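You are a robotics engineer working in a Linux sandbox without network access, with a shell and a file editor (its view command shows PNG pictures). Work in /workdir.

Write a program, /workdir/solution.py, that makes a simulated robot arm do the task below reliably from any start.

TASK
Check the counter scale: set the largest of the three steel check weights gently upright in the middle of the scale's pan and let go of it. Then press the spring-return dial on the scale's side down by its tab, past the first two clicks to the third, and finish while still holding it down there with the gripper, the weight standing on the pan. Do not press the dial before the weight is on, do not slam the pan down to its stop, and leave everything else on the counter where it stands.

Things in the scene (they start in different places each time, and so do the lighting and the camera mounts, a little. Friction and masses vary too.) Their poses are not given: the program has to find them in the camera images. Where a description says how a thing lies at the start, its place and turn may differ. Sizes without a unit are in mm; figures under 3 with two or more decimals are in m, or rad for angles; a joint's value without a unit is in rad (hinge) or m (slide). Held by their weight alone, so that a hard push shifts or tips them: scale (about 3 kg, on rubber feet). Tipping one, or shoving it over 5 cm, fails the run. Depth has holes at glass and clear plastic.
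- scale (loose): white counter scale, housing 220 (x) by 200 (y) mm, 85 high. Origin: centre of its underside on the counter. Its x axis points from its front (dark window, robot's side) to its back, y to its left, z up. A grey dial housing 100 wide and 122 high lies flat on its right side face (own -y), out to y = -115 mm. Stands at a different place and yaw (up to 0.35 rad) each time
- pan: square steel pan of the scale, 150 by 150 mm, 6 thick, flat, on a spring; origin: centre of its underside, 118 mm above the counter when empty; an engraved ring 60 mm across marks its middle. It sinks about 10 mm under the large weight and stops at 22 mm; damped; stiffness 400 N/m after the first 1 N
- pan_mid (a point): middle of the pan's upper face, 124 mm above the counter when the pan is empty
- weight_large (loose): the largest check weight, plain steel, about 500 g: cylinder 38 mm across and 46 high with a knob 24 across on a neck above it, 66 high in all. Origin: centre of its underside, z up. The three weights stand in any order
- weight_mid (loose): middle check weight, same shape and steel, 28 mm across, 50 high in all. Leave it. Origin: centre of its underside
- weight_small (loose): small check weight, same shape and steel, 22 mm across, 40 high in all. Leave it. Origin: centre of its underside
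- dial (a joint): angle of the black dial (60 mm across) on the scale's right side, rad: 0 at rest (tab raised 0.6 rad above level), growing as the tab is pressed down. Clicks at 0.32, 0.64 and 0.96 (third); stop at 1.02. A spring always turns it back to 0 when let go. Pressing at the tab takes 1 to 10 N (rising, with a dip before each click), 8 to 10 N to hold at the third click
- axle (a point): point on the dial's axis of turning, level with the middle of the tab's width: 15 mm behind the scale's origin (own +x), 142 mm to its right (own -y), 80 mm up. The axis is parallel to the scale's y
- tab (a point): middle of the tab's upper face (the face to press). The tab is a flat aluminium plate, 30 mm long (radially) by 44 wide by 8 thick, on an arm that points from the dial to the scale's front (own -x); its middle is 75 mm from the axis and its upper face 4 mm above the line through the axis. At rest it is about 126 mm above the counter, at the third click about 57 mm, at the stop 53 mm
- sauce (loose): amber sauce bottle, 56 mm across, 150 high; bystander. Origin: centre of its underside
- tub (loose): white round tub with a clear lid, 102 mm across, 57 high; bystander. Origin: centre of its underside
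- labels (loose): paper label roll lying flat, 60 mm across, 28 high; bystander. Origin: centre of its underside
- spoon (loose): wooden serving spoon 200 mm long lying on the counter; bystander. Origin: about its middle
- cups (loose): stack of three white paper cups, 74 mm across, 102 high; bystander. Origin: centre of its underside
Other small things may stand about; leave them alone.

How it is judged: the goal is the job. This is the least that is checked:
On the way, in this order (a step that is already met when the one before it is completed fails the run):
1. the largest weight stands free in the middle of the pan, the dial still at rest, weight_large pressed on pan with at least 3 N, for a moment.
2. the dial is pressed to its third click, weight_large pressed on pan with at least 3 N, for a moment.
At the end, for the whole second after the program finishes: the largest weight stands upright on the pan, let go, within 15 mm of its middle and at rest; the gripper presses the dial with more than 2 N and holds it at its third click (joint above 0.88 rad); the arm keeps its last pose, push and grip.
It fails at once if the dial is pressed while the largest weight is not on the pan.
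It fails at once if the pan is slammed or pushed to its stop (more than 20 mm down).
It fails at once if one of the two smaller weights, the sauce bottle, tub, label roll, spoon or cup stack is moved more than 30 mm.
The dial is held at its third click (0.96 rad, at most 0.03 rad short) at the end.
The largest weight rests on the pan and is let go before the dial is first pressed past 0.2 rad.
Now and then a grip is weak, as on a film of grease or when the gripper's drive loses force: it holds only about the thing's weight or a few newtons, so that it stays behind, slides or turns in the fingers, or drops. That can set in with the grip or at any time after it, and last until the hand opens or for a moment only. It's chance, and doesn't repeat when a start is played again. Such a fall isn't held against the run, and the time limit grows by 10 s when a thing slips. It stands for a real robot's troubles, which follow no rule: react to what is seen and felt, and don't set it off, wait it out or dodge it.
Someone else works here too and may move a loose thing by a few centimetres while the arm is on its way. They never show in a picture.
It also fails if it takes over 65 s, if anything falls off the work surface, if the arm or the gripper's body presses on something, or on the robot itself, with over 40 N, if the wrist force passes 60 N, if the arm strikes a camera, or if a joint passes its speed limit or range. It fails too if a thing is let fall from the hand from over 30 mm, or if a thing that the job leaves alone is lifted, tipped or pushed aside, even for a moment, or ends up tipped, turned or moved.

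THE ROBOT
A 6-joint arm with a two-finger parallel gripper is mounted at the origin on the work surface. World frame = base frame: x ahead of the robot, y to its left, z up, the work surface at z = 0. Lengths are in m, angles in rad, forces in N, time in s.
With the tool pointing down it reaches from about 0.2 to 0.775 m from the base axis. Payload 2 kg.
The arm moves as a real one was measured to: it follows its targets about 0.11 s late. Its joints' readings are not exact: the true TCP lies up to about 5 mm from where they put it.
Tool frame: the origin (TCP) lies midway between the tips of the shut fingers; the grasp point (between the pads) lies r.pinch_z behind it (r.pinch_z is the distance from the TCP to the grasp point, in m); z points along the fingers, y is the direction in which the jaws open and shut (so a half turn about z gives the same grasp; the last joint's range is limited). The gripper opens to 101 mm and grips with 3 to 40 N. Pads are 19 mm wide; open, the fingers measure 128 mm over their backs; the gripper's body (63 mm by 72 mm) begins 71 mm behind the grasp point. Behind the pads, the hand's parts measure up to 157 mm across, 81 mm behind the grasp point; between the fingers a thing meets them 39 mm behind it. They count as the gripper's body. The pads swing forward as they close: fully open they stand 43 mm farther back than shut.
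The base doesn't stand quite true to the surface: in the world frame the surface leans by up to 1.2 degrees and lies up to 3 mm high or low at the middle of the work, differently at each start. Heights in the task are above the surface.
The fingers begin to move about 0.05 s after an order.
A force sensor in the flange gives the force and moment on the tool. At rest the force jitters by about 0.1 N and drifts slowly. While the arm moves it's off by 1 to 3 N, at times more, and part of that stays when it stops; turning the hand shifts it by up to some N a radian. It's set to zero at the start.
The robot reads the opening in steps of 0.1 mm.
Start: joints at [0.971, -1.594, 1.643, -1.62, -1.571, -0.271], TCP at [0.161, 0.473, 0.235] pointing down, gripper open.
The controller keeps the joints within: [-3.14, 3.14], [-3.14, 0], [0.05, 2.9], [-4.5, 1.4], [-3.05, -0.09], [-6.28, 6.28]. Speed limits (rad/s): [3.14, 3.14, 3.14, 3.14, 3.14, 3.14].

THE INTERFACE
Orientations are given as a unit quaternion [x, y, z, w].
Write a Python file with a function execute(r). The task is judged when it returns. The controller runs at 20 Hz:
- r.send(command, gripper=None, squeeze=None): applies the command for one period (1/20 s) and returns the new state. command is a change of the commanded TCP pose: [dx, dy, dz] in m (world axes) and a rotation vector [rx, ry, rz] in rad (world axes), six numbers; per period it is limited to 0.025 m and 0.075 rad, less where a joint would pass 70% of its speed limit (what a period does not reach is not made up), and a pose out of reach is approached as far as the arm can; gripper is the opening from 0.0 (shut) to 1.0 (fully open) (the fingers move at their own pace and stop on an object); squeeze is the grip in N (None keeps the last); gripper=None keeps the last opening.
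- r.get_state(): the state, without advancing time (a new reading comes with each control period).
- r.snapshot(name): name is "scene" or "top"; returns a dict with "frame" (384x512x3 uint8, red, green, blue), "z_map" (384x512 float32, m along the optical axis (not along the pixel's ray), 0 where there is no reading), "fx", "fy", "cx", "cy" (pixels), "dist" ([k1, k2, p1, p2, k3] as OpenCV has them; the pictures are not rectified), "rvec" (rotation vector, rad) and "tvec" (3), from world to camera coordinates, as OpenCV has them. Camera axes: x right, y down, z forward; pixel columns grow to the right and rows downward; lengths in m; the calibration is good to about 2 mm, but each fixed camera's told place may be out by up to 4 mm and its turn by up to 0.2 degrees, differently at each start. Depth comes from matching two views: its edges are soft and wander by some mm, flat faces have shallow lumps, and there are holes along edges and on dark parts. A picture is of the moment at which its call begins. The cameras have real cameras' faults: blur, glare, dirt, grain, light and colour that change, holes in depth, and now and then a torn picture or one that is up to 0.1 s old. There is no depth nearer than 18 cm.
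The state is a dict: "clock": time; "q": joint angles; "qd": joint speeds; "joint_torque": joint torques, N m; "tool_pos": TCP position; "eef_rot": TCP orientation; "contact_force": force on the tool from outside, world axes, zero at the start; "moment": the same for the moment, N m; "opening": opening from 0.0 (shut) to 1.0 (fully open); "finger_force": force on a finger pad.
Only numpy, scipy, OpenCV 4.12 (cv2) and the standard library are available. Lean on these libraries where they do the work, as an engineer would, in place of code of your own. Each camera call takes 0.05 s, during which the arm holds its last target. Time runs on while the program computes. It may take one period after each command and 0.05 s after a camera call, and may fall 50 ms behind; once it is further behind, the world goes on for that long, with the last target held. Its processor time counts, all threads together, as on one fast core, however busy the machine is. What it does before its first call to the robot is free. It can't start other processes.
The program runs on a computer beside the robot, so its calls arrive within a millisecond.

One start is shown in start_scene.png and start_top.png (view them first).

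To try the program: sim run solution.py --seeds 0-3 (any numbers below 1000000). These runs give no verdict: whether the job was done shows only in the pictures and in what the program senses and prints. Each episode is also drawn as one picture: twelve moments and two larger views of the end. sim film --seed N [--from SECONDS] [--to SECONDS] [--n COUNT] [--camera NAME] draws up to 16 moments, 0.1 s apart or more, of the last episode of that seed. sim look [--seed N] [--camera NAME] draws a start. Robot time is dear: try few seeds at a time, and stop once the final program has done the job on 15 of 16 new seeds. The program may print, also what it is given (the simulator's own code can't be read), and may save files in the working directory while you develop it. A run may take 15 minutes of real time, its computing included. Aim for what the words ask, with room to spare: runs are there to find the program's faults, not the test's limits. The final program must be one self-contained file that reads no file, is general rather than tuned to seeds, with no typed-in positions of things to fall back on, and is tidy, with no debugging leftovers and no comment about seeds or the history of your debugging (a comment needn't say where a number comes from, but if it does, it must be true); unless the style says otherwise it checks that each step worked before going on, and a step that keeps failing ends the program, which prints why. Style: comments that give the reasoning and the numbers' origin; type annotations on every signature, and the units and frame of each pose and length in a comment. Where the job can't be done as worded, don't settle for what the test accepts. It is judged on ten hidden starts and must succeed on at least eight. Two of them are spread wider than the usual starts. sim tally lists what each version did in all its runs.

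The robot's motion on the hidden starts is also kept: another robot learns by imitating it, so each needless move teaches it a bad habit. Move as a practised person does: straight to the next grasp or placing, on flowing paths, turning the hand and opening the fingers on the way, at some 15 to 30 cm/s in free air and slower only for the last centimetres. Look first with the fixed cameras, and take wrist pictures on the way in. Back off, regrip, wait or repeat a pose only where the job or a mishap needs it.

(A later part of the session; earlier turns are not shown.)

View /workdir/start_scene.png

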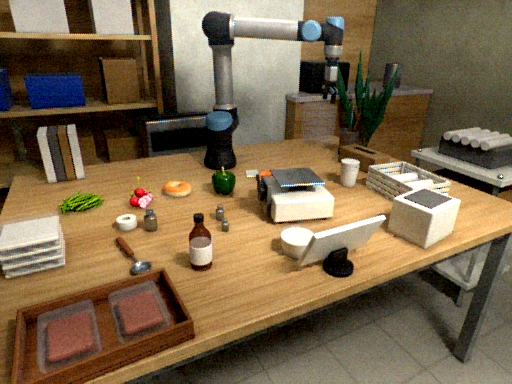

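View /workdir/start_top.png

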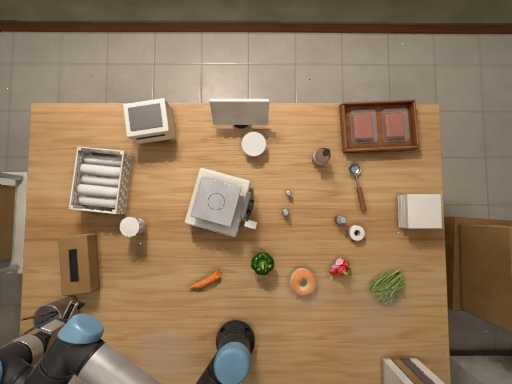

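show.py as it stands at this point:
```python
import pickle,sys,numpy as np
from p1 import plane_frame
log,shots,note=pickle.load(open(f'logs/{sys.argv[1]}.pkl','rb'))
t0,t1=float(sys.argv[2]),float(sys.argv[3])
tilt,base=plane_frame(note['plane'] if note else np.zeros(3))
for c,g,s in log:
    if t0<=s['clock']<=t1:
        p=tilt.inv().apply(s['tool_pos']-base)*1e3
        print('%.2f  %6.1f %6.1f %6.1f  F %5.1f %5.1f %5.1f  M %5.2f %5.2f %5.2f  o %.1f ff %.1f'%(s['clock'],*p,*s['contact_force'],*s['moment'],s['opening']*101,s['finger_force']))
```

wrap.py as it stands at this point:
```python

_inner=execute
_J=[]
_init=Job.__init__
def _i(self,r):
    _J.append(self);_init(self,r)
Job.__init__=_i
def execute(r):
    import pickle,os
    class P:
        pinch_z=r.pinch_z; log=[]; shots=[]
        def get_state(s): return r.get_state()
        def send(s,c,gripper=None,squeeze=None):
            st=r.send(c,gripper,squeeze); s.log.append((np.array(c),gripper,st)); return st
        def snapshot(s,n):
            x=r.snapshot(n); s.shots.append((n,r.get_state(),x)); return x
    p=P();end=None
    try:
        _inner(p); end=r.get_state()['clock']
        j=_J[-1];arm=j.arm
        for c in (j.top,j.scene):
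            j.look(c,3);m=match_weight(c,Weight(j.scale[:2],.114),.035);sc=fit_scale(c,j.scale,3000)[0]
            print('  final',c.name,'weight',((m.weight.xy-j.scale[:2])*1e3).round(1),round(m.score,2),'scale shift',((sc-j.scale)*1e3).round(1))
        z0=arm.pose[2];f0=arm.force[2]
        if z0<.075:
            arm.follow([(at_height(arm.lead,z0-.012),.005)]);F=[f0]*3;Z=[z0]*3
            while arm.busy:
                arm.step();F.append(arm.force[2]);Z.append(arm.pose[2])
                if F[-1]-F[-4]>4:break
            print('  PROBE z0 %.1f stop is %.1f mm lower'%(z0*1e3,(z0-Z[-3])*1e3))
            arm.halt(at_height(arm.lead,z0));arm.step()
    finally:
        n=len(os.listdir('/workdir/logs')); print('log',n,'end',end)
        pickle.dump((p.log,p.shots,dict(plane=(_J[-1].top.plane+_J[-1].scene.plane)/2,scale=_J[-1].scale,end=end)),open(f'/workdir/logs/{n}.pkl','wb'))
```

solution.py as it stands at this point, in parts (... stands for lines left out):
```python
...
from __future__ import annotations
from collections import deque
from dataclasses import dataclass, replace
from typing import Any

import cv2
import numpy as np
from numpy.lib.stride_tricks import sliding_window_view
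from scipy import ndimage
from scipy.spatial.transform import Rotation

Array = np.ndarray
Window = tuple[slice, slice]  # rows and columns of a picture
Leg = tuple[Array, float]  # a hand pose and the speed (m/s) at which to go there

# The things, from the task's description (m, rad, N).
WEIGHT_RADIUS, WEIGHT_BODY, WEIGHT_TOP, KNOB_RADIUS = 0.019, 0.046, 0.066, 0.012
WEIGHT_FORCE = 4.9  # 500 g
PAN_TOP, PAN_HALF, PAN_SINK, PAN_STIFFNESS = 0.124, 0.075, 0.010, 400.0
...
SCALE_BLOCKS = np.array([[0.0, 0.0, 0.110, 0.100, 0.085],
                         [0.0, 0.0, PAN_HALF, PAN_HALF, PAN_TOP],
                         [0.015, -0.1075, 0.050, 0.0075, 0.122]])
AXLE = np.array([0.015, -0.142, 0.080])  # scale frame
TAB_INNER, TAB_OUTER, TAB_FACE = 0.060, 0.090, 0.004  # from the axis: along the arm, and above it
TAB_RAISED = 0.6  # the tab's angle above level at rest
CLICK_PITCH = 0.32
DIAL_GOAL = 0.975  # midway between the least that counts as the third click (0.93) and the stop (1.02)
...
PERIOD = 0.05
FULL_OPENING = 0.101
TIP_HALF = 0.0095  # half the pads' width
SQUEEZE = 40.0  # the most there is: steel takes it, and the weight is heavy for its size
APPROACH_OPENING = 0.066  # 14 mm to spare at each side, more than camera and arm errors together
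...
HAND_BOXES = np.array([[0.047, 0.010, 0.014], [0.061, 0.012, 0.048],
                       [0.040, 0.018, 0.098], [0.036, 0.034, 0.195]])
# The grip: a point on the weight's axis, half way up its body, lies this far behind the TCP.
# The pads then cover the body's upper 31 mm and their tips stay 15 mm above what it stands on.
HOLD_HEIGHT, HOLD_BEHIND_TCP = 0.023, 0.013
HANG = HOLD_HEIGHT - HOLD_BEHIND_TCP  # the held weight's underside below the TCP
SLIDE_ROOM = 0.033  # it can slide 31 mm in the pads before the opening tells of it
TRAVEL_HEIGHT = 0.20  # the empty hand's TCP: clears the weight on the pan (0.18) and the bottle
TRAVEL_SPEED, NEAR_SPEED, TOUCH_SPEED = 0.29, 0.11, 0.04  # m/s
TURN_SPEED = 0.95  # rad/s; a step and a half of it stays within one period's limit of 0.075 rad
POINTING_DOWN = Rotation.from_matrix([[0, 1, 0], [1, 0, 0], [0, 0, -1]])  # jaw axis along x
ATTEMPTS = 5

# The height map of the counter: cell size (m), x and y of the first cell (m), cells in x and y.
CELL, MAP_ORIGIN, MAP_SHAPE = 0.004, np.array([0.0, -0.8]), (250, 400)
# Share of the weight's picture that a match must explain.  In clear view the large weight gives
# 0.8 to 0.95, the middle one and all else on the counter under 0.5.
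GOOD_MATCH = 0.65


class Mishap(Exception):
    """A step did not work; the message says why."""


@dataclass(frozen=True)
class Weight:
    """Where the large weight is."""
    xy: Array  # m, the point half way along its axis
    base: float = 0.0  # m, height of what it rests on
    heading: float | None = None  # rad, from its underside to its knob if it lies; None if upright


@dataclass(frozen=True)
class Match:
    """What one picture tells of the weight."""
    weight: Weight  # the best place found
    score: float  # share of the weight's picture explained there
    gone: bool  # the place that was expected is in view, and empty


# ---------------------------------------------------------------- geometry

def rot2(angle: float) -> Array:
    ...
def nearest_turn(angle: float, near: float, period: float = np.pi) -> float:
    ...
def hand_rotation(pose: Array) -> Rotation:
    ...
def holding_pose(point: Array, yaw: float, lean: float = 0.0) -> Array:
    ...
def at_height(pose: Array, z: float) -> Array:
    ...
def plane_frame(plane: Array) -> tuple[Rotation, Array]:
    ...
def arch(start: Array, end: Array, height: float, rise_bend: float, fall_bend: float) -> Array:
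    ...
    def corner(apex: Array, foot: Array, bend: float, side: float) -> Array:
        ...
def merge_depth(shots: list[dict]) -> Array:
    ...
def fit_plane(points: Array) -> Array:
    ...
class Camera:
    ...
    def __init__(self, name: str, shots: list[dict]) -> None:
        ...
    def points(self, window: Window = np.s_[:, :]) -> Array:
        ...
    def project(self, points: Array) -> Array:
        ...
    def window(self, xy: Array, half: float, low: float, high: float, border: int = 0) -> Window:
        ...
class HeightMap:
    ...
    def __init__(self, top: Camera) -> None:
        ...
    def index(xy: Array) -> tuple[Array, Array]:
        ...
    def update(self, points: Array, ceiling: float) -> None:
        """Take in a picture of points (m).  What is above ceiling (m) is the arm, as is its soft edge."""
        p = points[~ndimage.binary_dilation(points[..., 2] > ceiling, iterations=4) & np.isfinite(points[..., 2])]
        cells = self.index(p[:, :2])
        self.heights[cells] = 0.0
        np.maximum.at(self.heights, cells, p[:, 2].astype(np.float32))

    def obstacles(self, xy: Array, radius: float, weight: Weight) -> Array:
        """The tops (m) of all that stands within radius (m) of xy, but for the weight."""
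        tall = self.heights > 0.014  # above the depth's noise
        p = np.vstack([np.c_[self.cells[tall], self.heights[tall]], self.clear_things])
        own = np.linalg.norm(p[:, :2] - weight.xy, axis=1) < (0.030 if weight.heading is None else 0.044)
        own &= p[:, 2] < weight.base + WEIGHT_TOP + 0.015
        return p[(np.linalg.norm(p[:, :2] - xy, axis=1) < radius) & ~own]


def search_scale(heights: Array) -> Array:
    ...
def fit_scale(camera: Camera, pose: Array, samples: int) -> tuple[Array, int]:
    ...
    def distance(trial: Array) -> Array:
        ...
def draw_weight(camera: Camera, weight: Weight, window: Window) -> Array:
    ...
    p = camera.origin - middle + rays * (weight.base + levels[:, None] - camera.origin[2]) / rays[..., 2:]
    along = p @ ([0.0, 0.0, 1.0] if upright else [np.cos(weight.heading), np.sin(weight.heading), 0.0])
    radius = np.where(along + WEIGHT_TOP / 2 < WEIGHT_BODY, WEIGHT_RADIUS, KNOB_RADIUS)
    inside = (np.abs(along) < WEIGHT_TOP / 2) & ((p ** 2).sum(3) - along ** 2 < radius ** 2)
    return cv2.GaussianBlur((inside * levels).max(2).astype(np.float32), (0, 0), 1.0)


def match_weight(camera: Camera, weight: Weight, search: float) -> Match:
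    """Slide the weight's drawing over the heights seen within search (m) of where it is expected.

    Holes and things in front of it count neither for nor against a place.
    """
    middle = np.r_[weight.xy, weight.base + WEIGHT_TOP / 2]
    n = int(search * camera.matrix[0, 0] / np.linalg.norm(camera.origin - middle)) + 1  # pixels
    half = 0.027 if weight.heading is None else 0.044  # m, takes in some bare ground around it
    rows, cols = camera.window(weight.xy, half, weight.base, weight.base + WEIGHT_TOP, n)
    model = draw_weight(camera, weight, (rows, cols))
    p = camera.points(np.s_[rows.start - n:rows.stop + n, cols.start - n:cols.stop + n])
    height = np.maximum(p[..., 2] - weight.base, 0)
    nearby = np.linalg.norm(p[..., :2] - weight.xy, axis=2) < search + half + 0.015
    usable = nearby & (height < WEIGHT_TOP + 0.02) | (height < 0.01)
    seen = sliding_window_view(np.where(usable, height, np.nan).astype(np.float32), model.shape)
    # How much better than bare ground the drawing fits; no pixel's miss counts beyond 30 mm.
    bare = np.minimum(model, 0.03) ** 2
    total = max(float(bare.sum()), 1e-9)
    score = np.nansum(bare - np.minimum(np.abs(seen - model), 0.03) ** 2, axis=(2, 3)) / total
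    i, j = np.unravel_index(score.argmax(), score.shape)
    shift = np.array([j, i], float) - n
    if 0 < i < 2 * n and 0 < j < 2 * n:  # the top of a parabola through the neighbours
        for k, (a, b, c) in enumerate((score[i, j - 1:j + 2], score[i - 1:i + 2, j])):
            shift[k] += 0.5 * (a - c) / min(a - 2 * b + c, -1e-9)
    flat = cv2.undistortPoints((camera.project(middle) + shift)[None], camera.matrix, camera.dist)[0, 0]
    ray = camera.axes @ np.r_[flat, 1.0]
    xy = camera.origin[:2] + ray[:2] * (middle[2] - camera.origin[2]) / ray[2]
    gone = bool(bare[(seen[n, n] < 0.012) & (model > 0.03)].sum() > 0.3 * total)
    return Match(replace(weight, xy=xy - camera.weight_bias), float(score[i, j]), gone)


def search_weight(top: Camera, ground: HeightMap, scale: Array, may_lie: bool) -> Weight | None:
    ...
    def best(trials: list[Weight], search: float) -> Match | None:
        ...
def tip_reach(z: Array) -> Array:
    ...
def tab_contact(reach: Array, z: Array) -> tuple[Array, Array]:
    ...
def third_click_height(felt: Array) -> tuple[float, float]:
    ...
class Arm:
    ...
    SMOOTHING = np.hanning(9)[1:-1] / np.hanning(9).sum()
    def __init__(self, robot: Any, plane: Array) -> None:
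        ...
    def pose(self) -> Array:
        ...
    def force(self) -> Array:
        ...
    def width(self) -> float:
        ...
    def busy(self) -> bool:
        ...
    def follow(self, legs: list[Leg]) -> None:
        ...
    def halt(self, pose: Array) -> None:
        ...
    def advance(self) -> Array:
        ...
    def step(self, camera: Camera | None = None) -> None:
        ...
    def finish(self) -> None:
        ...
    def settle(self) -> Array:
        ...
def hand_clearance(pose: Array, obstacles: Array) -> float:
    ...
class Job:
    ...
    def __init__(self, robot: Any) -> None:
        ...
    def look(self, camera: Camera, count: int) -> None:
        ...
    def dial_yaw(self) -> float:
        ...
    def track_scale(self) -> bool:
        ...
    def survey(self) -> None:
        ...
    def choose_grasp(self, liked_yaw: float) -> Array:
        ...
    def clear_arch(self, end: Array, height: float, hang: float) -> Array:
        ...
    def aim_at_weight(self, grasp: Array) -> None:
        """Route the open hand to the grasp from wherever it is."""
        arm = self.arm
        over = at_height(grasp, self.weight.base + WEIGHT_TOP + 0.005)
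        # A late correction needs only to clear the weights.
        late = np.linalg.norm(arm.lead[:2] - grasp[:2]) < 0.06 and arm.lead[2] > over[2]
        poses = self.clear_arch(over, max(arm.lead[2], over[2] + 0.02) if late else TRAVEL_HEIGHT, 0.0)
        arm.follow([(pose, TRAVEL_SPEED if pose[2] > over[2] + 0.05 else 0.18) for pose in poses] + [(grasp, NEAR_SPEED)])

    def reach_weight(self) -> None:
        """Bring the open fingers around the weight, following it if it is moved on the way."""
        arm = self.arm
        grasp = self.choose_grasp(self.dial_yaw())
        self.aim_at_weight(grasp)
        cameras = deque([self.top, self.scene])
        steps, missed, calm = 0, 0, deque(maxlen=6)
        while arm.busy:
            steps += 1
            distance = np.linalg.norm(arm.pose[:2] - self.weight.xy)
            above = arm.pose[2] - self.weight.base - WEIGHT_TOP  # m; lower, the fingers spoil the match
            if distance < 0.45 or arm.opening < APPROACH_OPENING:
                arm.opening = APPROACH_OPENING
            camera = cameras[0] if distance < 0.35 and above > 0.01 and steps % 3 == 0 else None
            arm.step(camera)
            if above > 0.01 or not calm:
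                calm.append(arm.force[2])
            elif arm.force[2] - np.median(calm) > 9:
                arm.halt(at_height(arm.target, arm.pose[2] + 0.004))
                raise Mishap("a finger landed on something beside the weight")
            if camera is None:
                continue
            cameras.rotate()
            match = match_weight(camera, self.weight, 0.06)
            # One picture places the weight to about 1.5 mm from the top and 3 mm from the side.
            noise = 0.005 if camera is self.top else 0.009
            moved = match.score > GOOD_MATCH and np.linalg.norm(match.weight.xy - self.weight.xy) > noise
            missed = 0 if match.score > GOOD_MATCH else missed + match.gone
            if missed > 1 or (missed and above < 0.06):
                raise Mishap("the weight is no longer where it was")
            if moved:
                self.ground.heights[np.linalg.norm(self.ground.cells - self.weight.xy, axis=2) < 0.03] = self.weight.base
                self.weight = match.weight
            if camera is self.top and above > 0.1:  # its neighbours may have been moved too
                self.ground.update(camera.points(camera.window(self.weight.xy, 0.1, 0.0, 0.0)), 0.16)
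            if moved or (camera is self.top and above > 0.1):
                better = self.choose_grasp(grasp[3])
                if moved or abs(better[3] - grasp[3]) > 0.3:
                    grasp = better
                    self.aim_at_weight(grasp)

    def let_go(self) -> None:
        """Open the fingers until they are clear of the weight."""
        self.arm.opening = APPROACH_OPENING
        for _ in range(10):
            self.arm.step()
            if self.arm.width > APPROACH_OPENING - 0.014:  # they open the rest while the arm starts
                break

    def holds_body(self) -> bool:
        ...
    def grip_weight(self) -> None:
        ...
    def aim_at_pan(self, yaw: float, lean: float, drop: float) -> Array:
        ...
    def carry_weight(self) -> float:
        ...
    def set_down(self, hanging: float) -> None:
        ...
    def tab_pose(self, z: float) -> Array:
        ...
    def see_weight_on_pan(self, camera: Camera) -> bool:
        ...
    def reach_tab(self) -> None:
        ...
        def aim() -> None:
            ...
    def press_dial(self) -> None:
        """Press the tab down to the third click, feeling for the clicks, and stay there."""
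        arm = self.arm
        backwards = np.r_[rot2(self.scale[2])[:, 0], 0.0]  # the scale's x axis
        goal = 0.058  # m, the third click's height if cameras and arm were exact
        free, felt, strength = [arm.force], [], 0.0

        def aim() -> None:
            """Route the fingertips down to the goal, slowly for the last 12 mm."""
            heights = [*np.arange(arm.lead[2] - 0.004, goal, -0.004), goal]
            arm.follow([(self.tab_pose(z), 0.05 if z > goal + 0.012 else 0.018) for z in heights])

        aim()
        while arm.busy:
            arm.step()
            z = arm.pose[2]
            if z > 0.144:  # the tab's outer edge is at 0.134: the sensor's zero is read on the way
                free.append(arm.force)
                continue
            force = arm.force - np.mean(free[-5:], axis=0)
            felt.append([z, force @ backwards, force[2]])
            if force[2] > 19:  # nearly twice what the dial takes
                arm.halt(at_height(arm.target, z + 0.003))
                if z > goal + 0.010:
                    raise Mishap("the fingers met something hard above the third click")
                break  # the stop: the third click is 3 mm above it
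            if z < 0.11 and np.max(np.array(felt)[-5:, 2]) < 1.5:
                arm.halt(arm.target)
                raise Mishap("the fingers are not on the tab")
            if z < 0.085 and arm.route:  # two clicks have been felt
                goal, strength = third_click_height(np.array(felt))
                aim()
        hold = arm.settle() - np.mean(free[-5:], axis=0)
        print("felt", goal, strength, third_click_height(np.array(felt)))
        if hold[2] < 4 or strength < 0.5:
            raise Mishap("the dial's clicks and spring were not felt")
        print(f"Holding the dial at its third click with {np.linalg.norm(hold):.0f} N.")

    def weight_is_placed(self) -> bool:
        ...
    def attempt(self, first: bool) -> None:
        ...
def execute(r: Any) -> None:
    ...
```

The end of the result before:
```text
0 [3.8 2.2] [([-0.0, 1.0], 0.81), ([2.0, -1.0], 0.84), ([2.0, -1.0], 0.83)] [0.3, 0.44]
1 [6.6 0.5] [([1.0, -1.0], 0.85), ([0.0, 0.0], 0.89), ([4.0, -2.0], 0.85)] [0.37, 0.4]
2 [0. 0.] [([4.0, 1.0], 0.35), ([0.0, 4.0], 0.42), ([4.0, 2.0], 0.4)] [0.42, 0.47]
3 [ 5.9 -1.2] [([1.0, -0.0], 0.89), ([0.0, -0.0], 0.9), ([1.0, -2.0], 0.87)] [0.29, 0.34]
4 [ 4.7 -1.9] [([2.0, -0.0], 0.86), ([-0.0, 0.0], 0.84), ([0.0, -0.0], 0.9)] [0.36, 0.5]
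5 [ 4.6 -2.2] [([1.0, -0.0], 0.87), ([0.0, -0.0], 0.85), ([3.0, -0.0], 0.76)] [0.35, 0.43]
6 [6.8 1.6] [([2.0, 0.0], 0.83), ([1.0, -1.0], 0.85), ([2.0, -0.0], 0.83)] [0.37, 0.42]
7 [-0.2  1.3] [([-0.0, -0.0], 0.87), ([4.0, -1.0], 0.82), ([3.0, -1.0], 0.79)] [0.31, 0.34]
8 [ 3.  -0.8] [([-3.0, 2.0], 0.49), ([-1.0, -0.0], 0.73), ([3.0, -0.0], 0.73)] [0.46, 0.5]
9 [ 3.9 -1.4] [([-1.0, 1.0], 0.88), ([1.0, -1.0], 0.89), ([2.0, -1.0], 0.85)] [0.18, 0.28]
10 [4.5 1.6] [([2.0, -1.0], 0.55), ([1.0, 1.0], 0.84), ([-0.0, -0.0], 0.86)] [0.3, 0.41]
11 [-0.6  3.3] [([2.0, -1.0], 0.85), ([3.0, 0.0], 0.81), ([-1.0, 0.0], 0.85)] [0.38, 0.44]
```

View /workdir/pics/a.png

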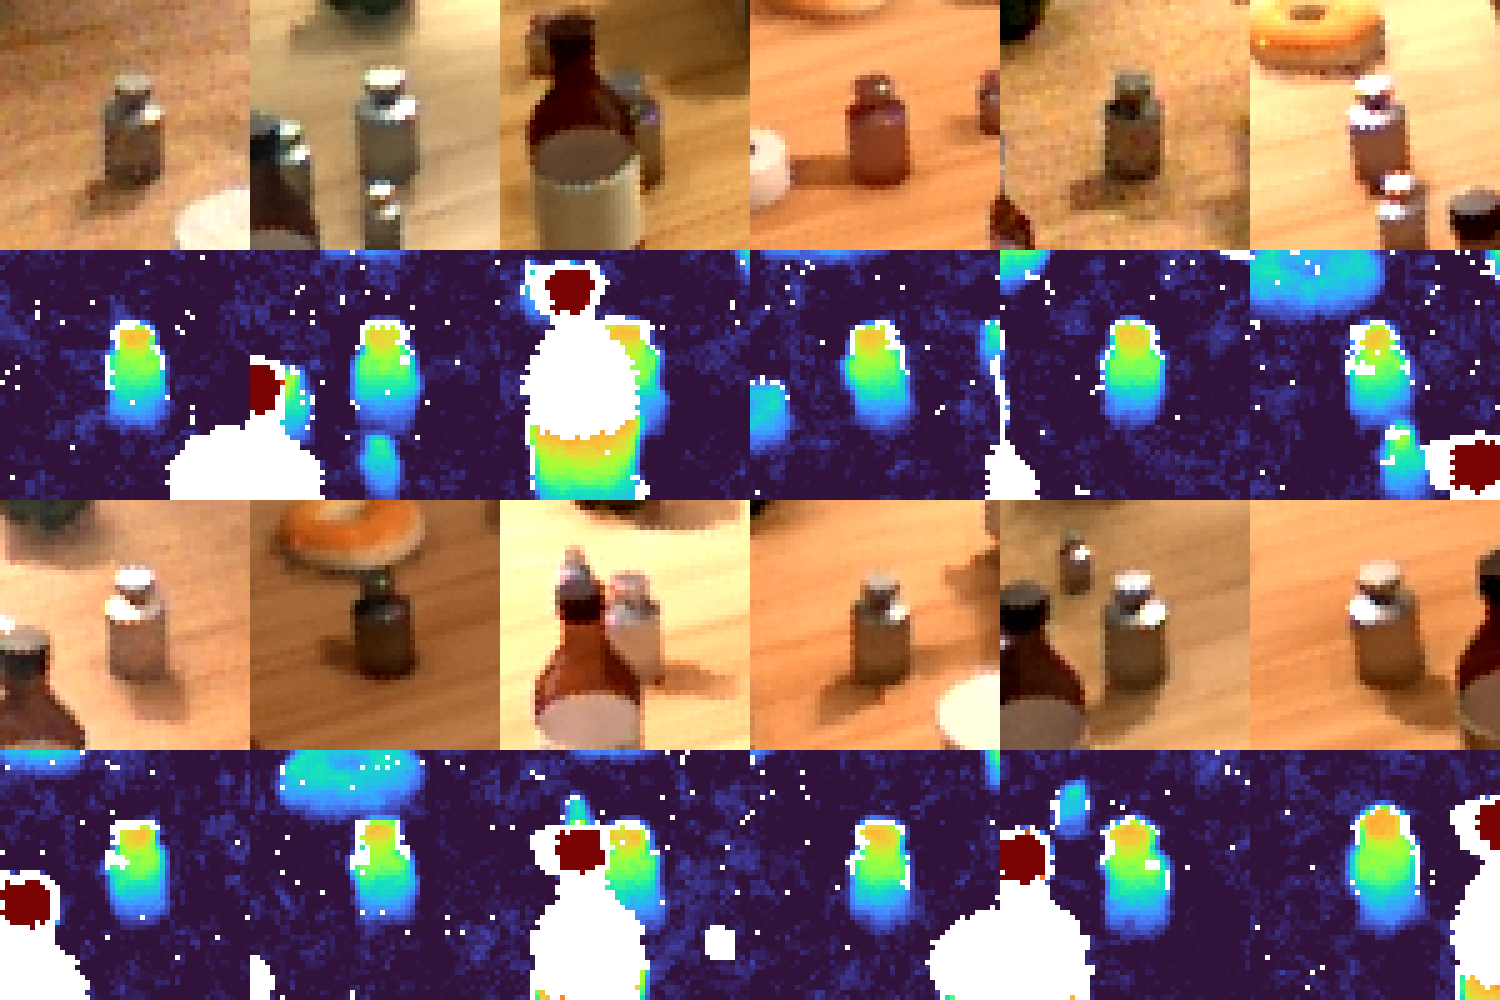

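```bash
cd /workdir; python3 - <<'E'
s=open('solution.py').read()
def rep(a,b):
    global s
    assert s.count(a)==1,(s.count(a),a)
    s=s.replace(a,b)
rep("from scipy.spatial.transform","from scipy.spatial import KDTree\nfrom scipy.spatial.transform")
rep("""GOOD_MATCH = 0.65
""","""GOOD_MATCH = 0.65
PART_MATCH = 0.28  # enough for a half hidden weight, once its known neighbours are left out
""")
rep("def match_weight(camera: Camera, weight: Weight, search: float) -> Match:","def match_weight(camera: Camera, weight: Weight, search: float, others: Array | None = None) -> Match:")
rep("Holes and things in front of it count neither for nor against a place.","Holes, things in front of it and the points (m) of known others count neither for nor against.")
rep("""    usable = nearby & (height < WEIGHT_TOP + 0.02) | (height < 0.01)
""","""    if others is not None and len(others):
        nearby[nearby] = KDTree(others[:, :2]).query(p[nearby][:, :2])[0] > 0.010
    usable = nearby & (height < WEIGHT_TOP + 0.02) | (height < 0.01)
""")
rep("""        late = np.linalg.norm(arm.lead[:2] - grasp[:2]) < 0.06 and arm.lead[2] > over[2]
""","""        late = np.linalg.norm(arm.lead[:2] - grasp[:2]) < 0.06
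""")
a=s.index("    def reach_weight");b=s.index("    def let_go")
s=s[:a]+'''    def track_weight(self, camera: Camera) -> tuple[Match, bool]:
        """Check the weight in the camera's latest picture; also tells whether it has been moved."""
        weight = self.weight
        others = self.ground.obstacles(weight.xy, 0.12, weight)
        match = match_weight(camera, weight, 0.055, others[others[:, 2] > weight.base + 0.02])
        # A clear picture from the top is good to about 1.5 mm, any other to about 3 mm.
        noise = 0.005 if camera is self.top and match.score > GOOD_MATCH else 0.009
        moved = match.score > PART_MATCH and np.linalg.norm(match.weight.xy - weight.xy) > noise
        print("   track %.2f" % self.arm.state["clock"], camera.name, ((match.weight.xy - weight.xy) * 1e3).round(), round(match.score, 2), match.gone, moved, ((self.arm.pose[:3] - np.r_[weight.xy, 0]) * 1e3).round()) if moved or match.gone or (camera is self.scene and match.score < GOOD_MATCH) else None
        if moved:
            self.ground.remove(weight)
            self.weight = match.weight
        return match, moved

    def reach_weight(self) -> None:
        """Bring the open fingers around the weight, following it if it is moved on the way."""
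        arm = self.arm
        grasp = self.choose_grasp(self.dial_yaw())
        self.aim_at_weight(grasp)
        cameras = deque([self.top, self.scene])
        calm = deque([arm.force[2]], maxlen=6)  # N, the latest readings in free air
        steps = unseen = gone = 0
        while arm.busy:
            steps += 1
            distance = np.linalg.norm(arm.pose[:2] - self.weight.xy)
            above = arm.pose[2] - self.weight.base - WEIGHT_TOP  # m, the TCP over the knob
            if distance < 0.45 or arm.opening < APPROACH_OPENING:
                arm.opening = APPROACH_OPENING
            if arm.route:  # hidden from both cameras, it may have been moved under a finger: feel the way
                arm.route[-1] = (grasp, CREEP_SPEED if unseen > 2 else NEAR_SPEED)
            # Lower than this the fingers would spoil the match.
            camera = cameras[0] if distance < 0.35 and above > 0.01 and steps % 3 == 0 else None
            arm.step(camera)
            if above > 0.01:
                calm.append(arm.force[2])
            elif arm.force[2] - np.median(calm) > 7:
                arm.halt(at_height(arm.target, arm.pose[2] + 0.004))
                raise Mishap("a finger landed on something")
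            if camera is None:
                continue
            match, moved = self.track_weight(camera)
            unseen, gone = (0, 0) if match.score > PART_MATCH else (unseen + 1, gone + match.gone)
            if gone > 1 or (gone and above < 0.06):
                raise Mishap("the weight is no longer where it was")
            if distance > 0.12 or match.score < GOOD_MATCH:  # close by, keep to a camera that sees it
                cameras.rotate()
            overview = camera is self.top and match.score > GOOD_MATCH and above > 0.1
            if overview:  # its neighbours may have been moved too
                self.ground.update(camera.points(camera.window(self.weight.xy, 0.1, 0.0, 0.0)), 0.16)
            if moved or overview:
                better = self.choose_grasp(grasp[3])
                if moved or abs(better[3] - grasp[3]) > 0.3:
                    grasp = better
                    self.aim_at_weight(grasp)

'''+s[b:]
rep("""    def obstacles(self""",'''    def remove(self, weight: Weight) -> None:
        """Clear the place that the weight has left."""
        self.heights[np.linalg.norm(self.cells - weight.xy, axis=2) < weight.radius] = weight.base

    def obstacles(self''')
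rep("< (0.030 if weight.heading is None else 0.044)","< weight.radius")
rep("""None if upright

""",'''None if upright

    @property
    def radius(self) -> float:
        """How far (m) from xy it shows in depth, soft edges included."""
        return 0.029 if self.heading is None else 0.044

''')
rep("""    half = 0.027 if weight.heading is None else 0.044  # m, takes in some bare ground around it
""","")
rep("camera.window(weight.xy, half, weight.base","camera.window(weight.xy, weight.radius, weight.base")
rep("search + half + 0.015","search + weight.radius + 0.015")
rep("""TRAVEL_SPEED, NEAR_SPEED, TOUCH_SPEED = 0.29, 0.11, 0.04  # m/s
""","""TRAVEL_SPEED, NEAR_SPEED, TOUCH_SPEED = 0.29, 0.11, 0.04  # m/s
CREEP_SPEED = 0.02  # m/s; slow enough to stop on something hard within the wrist's limit
""")
rep("""            heights = [*np.arange(arm.lead[2] - 0.004, goal, -0.004), goal]
            arm.follow([(self.tab_pose(z), 0.05 if z > goal + 0.012 else 0.018) for z in heights])
""","""            end = goal - DIAL_SAG
            heights = [*np.arange(arm.lead[2] - 0.004, end, -0.004), end]
            arm.follow([(self.tab_pose(z), 0.05 if z > end + 0.012 else CREEP_SPEED) for z in heights])
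""")
rep("""            if z < 0.085 and arm.route:  # two clicks have been felt
                goal, strength = third_click_height(np.array(felt))
                aim()
""","""            if z < 0.085:  # two clicks have been felt
                height, strength = third_click_height(np.array(felt))
                if abs(height - goal) > 0.0006:  # more than one step of the fit's grid
                    goal = height
                    aim()
""")
rep("""ATTEMPTS = 5
""","""DIAL_SAG = 0.0012  # m, measured: the arm stays this far above its target while it holds the dial
ATTEMPTS = 5
""")
rep("""third_click_height(np.array(felt)))
        if""","""third_click_height(np.array(felt)), arm.pose[2])
        if""")
open('solution.py','w').write(s)
w=open('wrap.py').read()
w=w.replace("s.shots.append((n,r.get_state(),x))","s.shots.append((n,r.get_state(),{k:((v*1e4).clip(0,65535).astype(np.uint16) if k=='z_map' else v) for k,v in x.items() if k!='frame'}))").replace("p.shots,dict","p.shots[:120],dict").replace("n=len(os.listdir('/workdir/logs'))","n='%d_%d'%tuple(_J[-1].top.origin[:2]*1e4)")
open('wrap.py','w').write(w)
E
rm logs/*; cat solution.py wrap.py > dev.py; sim run dev.py --seeds 2;  sim run dev.py --seeds 5-11
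```

```text
seed 2: ran (15.72 s, 0.12 s of it while the program computed)
  peaks (forces smoothed over 0.04 s; joint_speed as a share of its limit): {'wrist_N': 22.96, 'joint_speed': 0.26}; upsets: ['weight_large was moved 19 mm at 3.6 s']
  printed:
       track 2.82 scene [1. 3.] 0.4 False False [-136.  203.  208.]
       track 3.22 scene [0. 2.] 0.46 False False [-71. 107. 204.]
       track 3.62 scene [1. 2.] 0.48 False False [-10.  16. 190.]
       track 4.02 scene [14. -5.] 0.34 False True [  0.  -0. 118.]
       track 4.42 scene [ 5. -3.] 0.33 False False [-5.  2. 80.]
    offsets {'scene': 0.012079989608787797, 'top': 0.004310110568329195}
    felt 0.05580313818726146 1.6727895668409867 (0.05580313818726146, 1.6727895668409867) 0.05559947934826809
    Holding the dial at its third click with 13 N.
      final top weight [ 4.2 -0. ] 0.96 scale shift [ 0.4 -0.8  3.3]
      final scene weight [ 8.3 -1.9] 0.82 scale shift [-0.1  0.3  1.7]
      PROBE z0 55.6 stop is 3.3 mm lower
    log 4852_-565 end 12.9667
seed 2 drawn, picture: /workdir/pics/film_20_2.png
1 run
seed 5: ran (14.7 s, 0.1 s of it while the program computed)
  peaks (forces smoothed over 0.04 s; joint_speed as a share of its limit): {'wrist_N': 18.25, 'joint_speed': 0.47}
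  printed:
    offsets {'scene': 0.0009355492502484614}
    felt 0.05551614979381338 1.7719543186382753 (0.05551614979381338, 1.7719543186382753) 0.05560622549102206
    Holding the dial at its third click with 12 N.
      final top weight [-1.1 -0.3] 0.94 scale shift [0.5 0.4 0.7]
      final scene weight [ 2.2 -3.3] 0.82 scale shift [-0.2  0.  -2. ]
      PROBE z0 55.6 stop is 3.8 mm lower
    log 4828_-632 end 11.9
seed 6: ran (15.7 s, 0.15 s of it while the program computed)
  peaks (forces smoothed over 0.04 s; joint_speed as a share of its limit): {'wrist_N': 23.22, 'joint_speed': 0.25}
  printed:
    offsets {'scene': 0.016576263034598433, 'top': 0.00292576468641072}
    felt 0.054728637821661076 1.545602276899966 (0.054728637821661076, 1.545602276899966) 0.054585213437174845
    Holding the dial at its third click with 12 N.
      final top weight [-2.1 -0.8] 0.9 scale shift [ -0.6  -0.7 -15.2]
      final scene weight [  0.8 -10.4] 0.79 scale shift [-0.1  0.5  5.5]
      PROBE z0 54.6 stop is 3.5 mm lower
    log 5140_-939 end 12.95
seed 7: ran (15.87 s, 0.12 s of it while the program computed)
  peaks (forces smoothed over 0.04 s; joint_speed as a share of its limit): {'wrist_N': 18.47, 'joint_speed': 0.33}
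  printed:
    offsets {'scene': 0.012867868057487124, 'top': 0.0005009105694053995}
    felt 0.05672863782166107 1.5908625829767236 (0.05672863782166107, 1.5908625829767236) 0.056644409574950524
    Holding the dial at its third click with 12 N.
      final top weight [-1.1 -1. ] 0.93 scale shift [-0.7 -0.   4.5]
      final scene weight [ 1.9 -3.2] 0.8 scale shift [ -0.2   0.7 -10.9]
      PROBE z0 56.6 stop is 3.4 mm lower
    log 4742_-823 end 13.1667
seed 8: ran (23.55 s, 0.1 s of it while the program computed)
  peaks (forces smoothed over 0.04 s; joint_speed as a share of its limit): {'wrist_N': 18.53, 'joint_speed': 0.25}; upsets: ['weight_large was moved 16 mm at 3.2 s']
  printed:
       track 3.30 scene [ 7. 13.] 0.87 False True [-19.  33. 168.]
    At 5.3 s: the weight slipped out of the fingers.
    offsets {'scene': 0.007674185825901275, 'top': 0.0009732724165811388}
    felt 0.05901614979381337 1.8430270430937619 (0.05901614979381337, 1.8430270430937619) 0.05913234647151547
    Holding the dial at its third click with 13 N.
      final top weight [ 0.2 -0.5] 0.96 scale shift [ 0.4 -1.3  6.1]
      final scene weight [ 6.  -5.8] 0.84 scale shift [ 0.3 -1.   7.8]
      PROBE z0 59.1 stop is 3.1 mm lower
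    log 5054_-636 end 20.9
seed 9: ran (14.74 s, 0.09 s of it while the program computed)
  peaks (forces smoothed over 0.04 s; joint_speed as a share of its limit): {'wrist_N': 17.83, 'joint_speed': 0.23}; upsets: ['weight_large was moved 22 mm at 3.0 s']
  printed:
       track 3.34 scene [-17. -13.] 0.84 True True [ -4.   6. 117.]
    offsets {'scene': 0.008294058272959873}
    felt 0.05672863782166107 1.717625267212994 (0.05672863782166107, 1.717625267212994) 0.05684649829030254
    Holding the dial at its third click with 13 N.
      final top weight [1.5 0.2] 0.94 scale shift [ 0.4 -1.9  7.9]
      final scene weight [ 3.1 -2.2] 0.83 scale shift [-0.4  0.2 -5.1]
      PROBE z0 56.8 stop is 2.2 mm lower
    log 4788_-768 end 12.2917
seed 10: ran (15.79 s, 0.09 s of it while the program computed)
  peaks (forces smoothed over 0.04 s; joint_speed as a share of its limit): {'wrist_N': 19.86, 'joint_speed': 0.24}
  printed:
    offsets {'scene': 0.005732850009324971, 'top': 0.0021940633939879235}
    felt 0.05630313818726146 1.4395447146463305 (0.05630313818726146, 1.4395447146463305) 0.05639629487219668
    Holding the dial at its third click with 14 N.
      final top weight [ 0.2 -1.4] 0.94 scale shift [-0.4 -0.2  0.5]
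      final scene weight [ 2.1 -4.3] 0.79 scale shift [-0.1  1.1  3.6]
      PROBE z0 56.4 stop is 3.5 mm lower
    log 5100_-796 end 13.0417
seed 11: ran (17.61 s, 0.16 s of it while the program computed)
  peaks (forces smoothed over 0.04 s; joint_speed as a share of its limit): {'wrist_N': 18.69, 'joint_speed': 0.46}
  printed:
    offsets {'scene': 0.010176781489934984, 'top': 0.0046388814234104075}
    felt 0.05601614979381338 1.5103473929118658 (0.05601614979381338, 1.5103473929118658) 0.05573779578358897
    Holding the dial at its third click with 11 N.
      final top weight [-3.4 -0.6] 0.97 scale shift [-0.7 -0.8  4.2]
      final scene weight [ 5.  -9.3] 0.79 scale shift [  0.2   1.5 -12.9]
      PROBE z0 55.7 stop is 4.3 mm lower
    log 4793_-857 end 14.7083
seed 5 drawn, picture: /workdir/pics/film_27_5.png
seed 6 drawn, picture: /workdir/pics/film_27_6.png
seed 7 drawn, picture: /workdir/pics/film_27_7.png
seed 8 drawn, picture: /workdir/pics/film_27_8.png
seed 9 drawn, picture: /workdir/pics/film_27_9.png
seed 10 drawn, picture: /workdir/pics/film_27_10.png
seed 11 drawn, picture: /workdir/pics/film_27_11.png
7 run
```

```bash
cd /workdir; python3 show.py 5054_-636 4.2 6.2; python3 show.py 4793_-857 0 15 | awk 'NR%4==0'
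```

View /workdir/pics/film_27_8.png

```text
4.20   565.0 -188.0   32.8  F  -3.8   6.6   0.2  M  0.02 -0.00 -0.07  o 66.0 ff 0.0
4.25   565.0 -188.0   27.4  F  -2.3   6.6  -0.4  M  0.03 -0.01 -0.09  o 66.0 ff 0.0
4.30   565.0 -188.0   22.3  F  -2.1   6.4   0.2  M  0.03 -0.01 -0.10  o 66.0 ff 0.0
4.35   564.9 -188.0   17.9  F  -2.8   7.0  -0.6  M  0.03 -0.01 -0.09  o 66.0 ff 0.0
4.40   564.9 -188.0   14.4  F  -2.6   7.2  -0.1  M  0.03  0.00 -0.09  o 66.0 ff 0.0
4.45   564.9 -188.0   12.1  F  -1.7   6.5  -0.1  M  0.02 -0.01 -0.09  o 66.0 ff 0.0
4.50   564.9 -187.9   10.8  F  -2.2   6.0  -0.4  M  0.02 -0.00 -0.07  o 66.0 ff 0.0
4.55   564.9 -188.0   10.3  F  -3.0   6.8   0.0  M  0.02 -0.02 -0.09  o 61.0 ff 0.0
4.60   564.9 -188.0   10.1  F  -3.2   6.6   0.3  M  0.01 -0.02 -0.08  o 54.6 ff 0.0
4.65   564.9 -188.0   10.0  F  -3.2   6.5   0.3  M  0.02 -0.01 -0.08  o 48.2 ff 0.0
4.70   565.0 -187.9   10.0  F  -4.5  14.8   5.1  M  2.17  0.47 -0.12  o 42.0 ff 2.5
4.75   565.1 -187.9   10.2  F  -6.8  10.3  11.8  M  1.10  1.18 -0.10  o 36.7 ff 35.1
4.80   565.2 -188.0   10.4  F  -3.5   8.2   4.8  M  0.42  0.18 -0.08  o 36.7 ff 37.7
4.85   565.2 -188.0   10.4  F  -3.3   8.2   4.0  M  0.38  0.10 -0.10  o 36.7 ff 37.7
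4.90   565.1 -188.0   10.5  F  -1.6   7.0  -2.5  M -0.02 -0.31 -0.10  o 36.7 ff 37.3
4.95   564.7 -187.8   11.1  F  -2.9   8.0  -4.1  M  0.14 -0.05 -0.11  o 36.7 ff 37.8
5.00   564.6 -187.7   13.6  F  -3.2   6.7  -3.8  M -0.02 -0.04 -0.08  o 36.9 ff 25.8
5.05   564.5 -187.7   18.8  F  -3.4   6.3  -3.2  M -0.05 -0.02 -0.09  o 36.9 ff 21.3
5.10   564.6 -187.8   26.8  F  -3.2   6.6  -3.7  M -0.11 -0.02 -0.09  o 36.8 ff 17.3
5.15   564.7 -187.8   37.1  F  -2.2   5.6  -3.0  M  0.13  0.02 -0.10  o 36.1 ff 21.0
5.20   564.9 -187.9   49.1  F  -2.8   6.6  -0.4  M  0.03 -0.04 -0.09  o 29.2 ff 0.0
5.25   565.1 -188.0   61.8  F  -1.9   7.4  -3.6  M -0.10 -0.02 -0.09  o 21.5 ff 21.8
5.30   565.1 -188.1   74.7  F  -3.2   6.4  -0.9  M  0.02 -0.03 -0.08  o 12.9 ff 0.0
5.35   565.2 -188.1   87.7  F  -4.0   6.6  -1.1  M  0.02 -0.02 -0.09  o 2.6 ff 0.0
5.40   565.2 -188.1  100.7  F  -3.2   5.6  -1.3  M  0.03 -0.01 -0.09  o 0.1 ff 0.0
5.45   565.2 -188.1  113.8  F  -2.7   6.9  -1.0  M  0.02 -0.02 -0.09  o 5.2 ff 0.0
5.50   565.2 -188.0  126.9  F  -2.8   6.8  -0.8  M  0.03 -0.00 -0.11  o 11.4 ff 0.0
5.55   565.2 -187.8  140.2  F  -3.3   6.7  -1.0  M  0.02 -0.02 -0.10  o 17.8 ff 0.0
5.60   565.2 -187.6  153.8  F  -2.5   5.3   0.5  M  0.01 -0.01 -0.07  o 20.0 ff 0.0
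5.65   564.9 -187.2  167.6  F  -4.1   5.4  -0.8  M -0.02 -0.03 -0.09  o 20.0 ff 0.0
5.70   564.3 -186.0  181.4  F  -2.8   5.8  -1.8  M -0.09 -0.08 -0.08  o 20.0 ff 0.0
5.75   562.9 -183.5  194.5  F  -3.0   5.0  -0.6  M -0.14 -0.10 -0.08  o 20.0 ff 0.0
5.80   560.3 -179.0  206.2  F  -1.6   7.7   0.5  M -0.17 -0.12 -0.09  o 20.0 ff 0.0
5.85   556.3 -172.0  215.6  F  -1.7   4.7   2.2  M -0.15 -0.09 -0.07  o 20.0 ff 0.0
5.90   551.0 -162.8  222.3  F  -2.0   5.7   1.1  M -0.10 -0.07 -0.08  o 20.0 ff 0.0
5.95   544.8 -152.0  226.4  F  -1.1   6.0   1.3  M -0.04 -0.03 -0.09  o 20.0 ff 0.0
6.00   538.0 -140.2  228.6  F  -1.3   5.2   0.6  M -0.01 -0.02 -0.06  o 20.0 ff 0.0
6.05   531.0 -127.9  229.6  F  -4.2   4.1  -0.5  M  0.01 -0.02 -0.07  o 20.0 ff 0.0
6.10   523.7 -115.4  230.0  F  -3.1   5.4   1.3  M  0.02  0.00 -0.08  o 20.0 ff 0.0
6.15   516.4 -102.8  230.1  F  -2.1   5.7  -0.8  M  0.01 -0.01 -0.08  o 20.0 ff 0.0
6.20   509.2  -90.3  230.2  F  -2.3   7.6   1.3  M  0.02 -0.01 -0.09  o 20.0 ff 0.0
0.71   164.7  467.4  243.9  F  -0.8   0.6  -0.2  M  0.20  0.11  0.01  o 101.0 ff 0.0
0.91   182.6  432.1  242.1  F  -0.8   0.0  -0.0  M  0.05  0.03  0.01  o 101.0 ff 0.0
1.11   208.2  381.0  239.5  F  -3.3   0.3  -0.9  M -0.01 -0.01  0.01  o 101.0 ff 0.0
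1.31   234.1  329.1  236.8  F  -1.5   0.5   0.7  M  0.01  0.00  0.01  o 101.0 ff 0.0
1.51   259.9  277.3  234.0  F  -0.5   0.9  -0.3  M -0.01  0.01  0.03  o 101.0 ff 0.0
1.71   285.7  225.5  231.2  F  -2.6   0.8   0.1  M  0.01  0.02  0.01  o 101.0 ff 0.0
1.91   311.6  173.8  228.5  F  -0.6   0.5  -0.5  M  0.01  0.00  0.01  o 101.0 ff 0.0
2.11   337.4  121.9  225.7  F  -1.7   1.6   2.2  M  0.02 -0.01  0.02  o 101.0 ff 0.0
2.31   363.2   70.1  223.0  F  -2.2   0.0   0.3  M  0.02  0.00  0.03  o 101.0 ff 0.0
2.51   388.9   18.3  220.3  F  -2.4   1.7   1.2  M  0.02  0.01  0.01  o 101.0 ff 0.0
2.71   414.7  -33.6  217.6  F  -2.6   1.7  -0.0  M  0.02  0.01  0.04  o 84.9 ff 0.0
2.91   440.6  -85.7  214.9  F  -3.6   3.7   0.8  M  0.22  0.11  0.04  o 66.0 ff 0.0
3.21   478.5 -162.1  210.7  F  -2.7   2.9  -0.1  M  0.11  0.07  0.05  o 66.0 ff 0.0
3.46   506.6 -218.5  207.8  F  -0.9   3.3   2.0  M  0.11  0.06  0.03  o 66.0 ff 0.0
3.71   535.1 -275.5  203.0  F  -3.0   6.0   1.4  M  0.16  0.09  0.04  o 66.0 ff 0.0
4.01   565.6 -337.7  165.6  F  -0.7   4.5  -0.6  M  0.01  0.06  0.02  o 66.0 ff 0.0
4.26   577.1 -360.5  114.5  F  -0.9   5.1   0.3  M -0.05 -0.05  0.03  o 66.0 ff 0.0
4.51   579.3 -364.8   72.0  F  -1.4   4.7   1.3  M  0.01  0.00  0.03  o 66.0 ff 0.0
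4.76   579.4 -365.0   42.1  F  -1.4   5.4  -0.1  M  0.01  0.00  0.02  o 66.0 ff 0.0
4.96   579.4 -364.9   20.7  F  -0.3   3.4  -0.4  M  0.00 -0.00  0.02  o 66.0 ff 0.0
5.16   579.3 -364.9   10.5  F  -0.9   4.3   0.3  M  0.01  0.01  0.02  o 66.0 ff 0.0
5.36   579.6 -364.9   10.1  F   1.5   4.9   1.6  M  0.31 -0.70  0.02  o 42.0 ff 0.7
5.56   579.6 -365.1   10.5  F  -0.2   3.2  -1.3  M -0.16 -0.24  0.02  o 36.6 ff 38.7
5.76   578.7 -364.4   26.2  F  -0.9   2.2  -7.2  M  0.02  0.01  0.02  o 36.6 ff 38.2
5.96   579.2 -364.8   74.1  F  -0.8   4.1  -5.8  M -0.00 -0.00  0.01  o 36.6 ff 38.2
6.16   579.2 -364.2  125.9  F   0.5   2.4  -4.7  M -0.15 -0.02  0.02  o 36.6 ff 38.2
6.36   576.2 -344.9  165.4  F  -0.7   1.8  -3.5  M -0.30 -0.03  0.03  o 36.6 ff 38.2
6.56   568.8 -297.4  173.3  F  -0.7   4.1  -4.7  M -0.02  0.02  0.03  o 36.6 ff 38.2
6.76   560.7 -246.1  173.5  F  -0.3   4.9  -5.3  M -0.00  0.01  0.02  o 36.6 ff 38.2
6.96   552.6 -194.7  173.5  F   1.3   3.8  -5.0  M  0.00  0.01  0.02  o 36.6 ff 38.2
7.16   544.6 -143.3  173.6  F  -2.7   4.6  -4.6  M -0.01  0.00  0.01  o 36.6 ff 38.2
7.36   536.5  -92.0  173.6  F  -1.1   4.6  -7.1  M  0.00  0.01  0.01  o 36.6 ff 38.2
7.56   528.4  -40.6  173.6  F  -1.5   3.9  -5.2  M  0.01  0.00  0.02  o 36.6 ff 38.2
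7.76   520.3   10.7  173.6  F  -1.5   2.9  -3.7  M  0.01  0.00  0.02  o 36.6 ff 38.2
7.96   512.3   62.2  173.6  F  -1.3   3.6  -5.6  M -0.41 -0.03  0.01  o 36.6 ff 38.2
8.21   502.3  125.9  173.6  F  -0.7   3.5  -4.5  M  0.04  0.01  0.01  o 36.6 ff 38.2
8.46   492.3  189.6  173.5  F  -0.7   4.5  -5.5  M  0.05  0.02  0.03  o 36.6 ff 38.2
8.71   483.8  243.1  169.9  F  -2.8   4.3  -4.2  M  0.15  0.00 -0.01  o 36.6 ff 38.2
8.91   481.3  257.0  158.4  F  -0.9   4.1  -4.9  M  0.09  0.02  0.03  o 36.6 ff 38.2
9.11   481.2  258.0  147.7  F  -1.5   3.4  -4.9  M -0.03 -0.00  0.01  o 36.6 ff 38.2
9.31   481.2  258.0  139.2  F  -0.8   4.9  -4.1  M -0.03  0.01  0.02  o 36.6 ff 38.2
9.51   481.3  258.0  131.4  F  -1.5   4.2  -1.9  M -0.10  0.20  0.02  o 36.6 ff 38.5
9.71   481.4  258.0  125.2  F  -1.8   5.1   0.8  M -0.11  0.21  0.02  o 36.6 ff 38.7
9.91   481.4  258.0  124.0  F  -2.3   4.7   1.7  M -0.16  0.35  0.01  o 36.6 ff 38.8
10.11   481.5  258.1  124.0  F  -1.8   5.3   1.8  M -0.03 -0.00  0.02  o 54.3 ff 0.0
10.31   481.3  258.0  127.3  F  -0.3   4.1  -1.0  M  0.01  0.00  0.02  o 66.0 ff 0.0
10.51   481.2  257.5  157.1  F   0.5   5.6  -0.5  M  0.06 -0.03  0.02  o 66.0 ff 0.0
10.71   472.9  246.5  191.3  F  -1.2   5.5   0.5  M  0.07 -0.05  0.03  o 66.0 ff 0.0
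10.91   453.7  221.9  199.8  F  -1.6   5.4  -1.0  M  0.01 -0.00  0.04  o 48.2 ff 0.0
11.11   433.2  195.6  200.0  F  -2.8   3.9  -0.4  M  0.01  0.00  0.03  o 22.8 ff 0.0
11.36   407.8  162.9  194.2  F  -2.2   4.0   1.8  M  0.10 -0.01  0.03  o 0.0 ff 0.0
11.61   390.5  140.6  165.5  F  -1.4   2.5  -0.2  M -0.06  0.05  0.03  o -0.0 ff 0.0
11.81   387.9  137.5  147.9  F  -1.2   2.7   1.7  M  0.01 -0.01  0.03  o -0.0 ff 0.0
12.01   387.7  137.5  137.6  F  -1.7   3.1   1.7  M  0.01 -0.02  0.03  o -0.0 ff 0.0
12.21   385.1  138.3  128.1  F -13.9   3.2  13.3  M  0.28  3.98  0.01  o 0.0 ff 6.4
12.41   382.1  139.5  118.7  F  -7.7   5.0   8.7  M  0.67  2.11  0.02  o 0.0 ff 3.6
12.61   379.9  140.2  108.9  F  -6.4   3.8   5.9  M  0.54  1.59  0.01  o 0.0 ff 2.7
12.81   378.3  140.7   99.1  F  -6.0   4.0   8.1  M  0.43  1.36  0.01  o 0.0 ff 3.1
13.01   377.5  141.0   89.2  F  -5.8   4.3   5.9  M  0.44  1.15  0.02  o 0.0 ff 2.2
13.21   377.2  141.1   79.2  F  -8.2   3.9   7.9  M  0.52  1.75  0.02  o 0.0 ff 3.5
13.41   377.4  141.0   71.4  F  -5.9   3.8   8.6  M  0.30  1.25  0.04  o 0.0 ff 4.5
13.61   377.7  140.9   67.0  F  -4.5   2.7   7.8  M  0.11  0.29  0.02  o 0.0 ff 3.7
13.81   378.1  140.8   63.1  F  -1.4   2.5   7.5  M -0.17 -0.67  0.02  o 0.0 ff 3.1
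14.01   378.6  140.7   59.4  F   1.8   1.9   9.2  M -0.42 -1.35  0.03  o 0.0 ff 3.2
14.21   378.8  140.7   56.0  F   1.8   1.5  11.2  M -0.49 -1.51  0.03  o 0.0 ff 3.9
14.41   378.8  140.7   55.2  F   1.6   1.7  11.4  M -0.53 -1.54  0.04  o 0.0 ff 3.9
14.61   378.7  140.7   55.7  F   1.2   1.8  10.9  M -0.49 -1.32  0.02  o 0.0 ff 3.9
```

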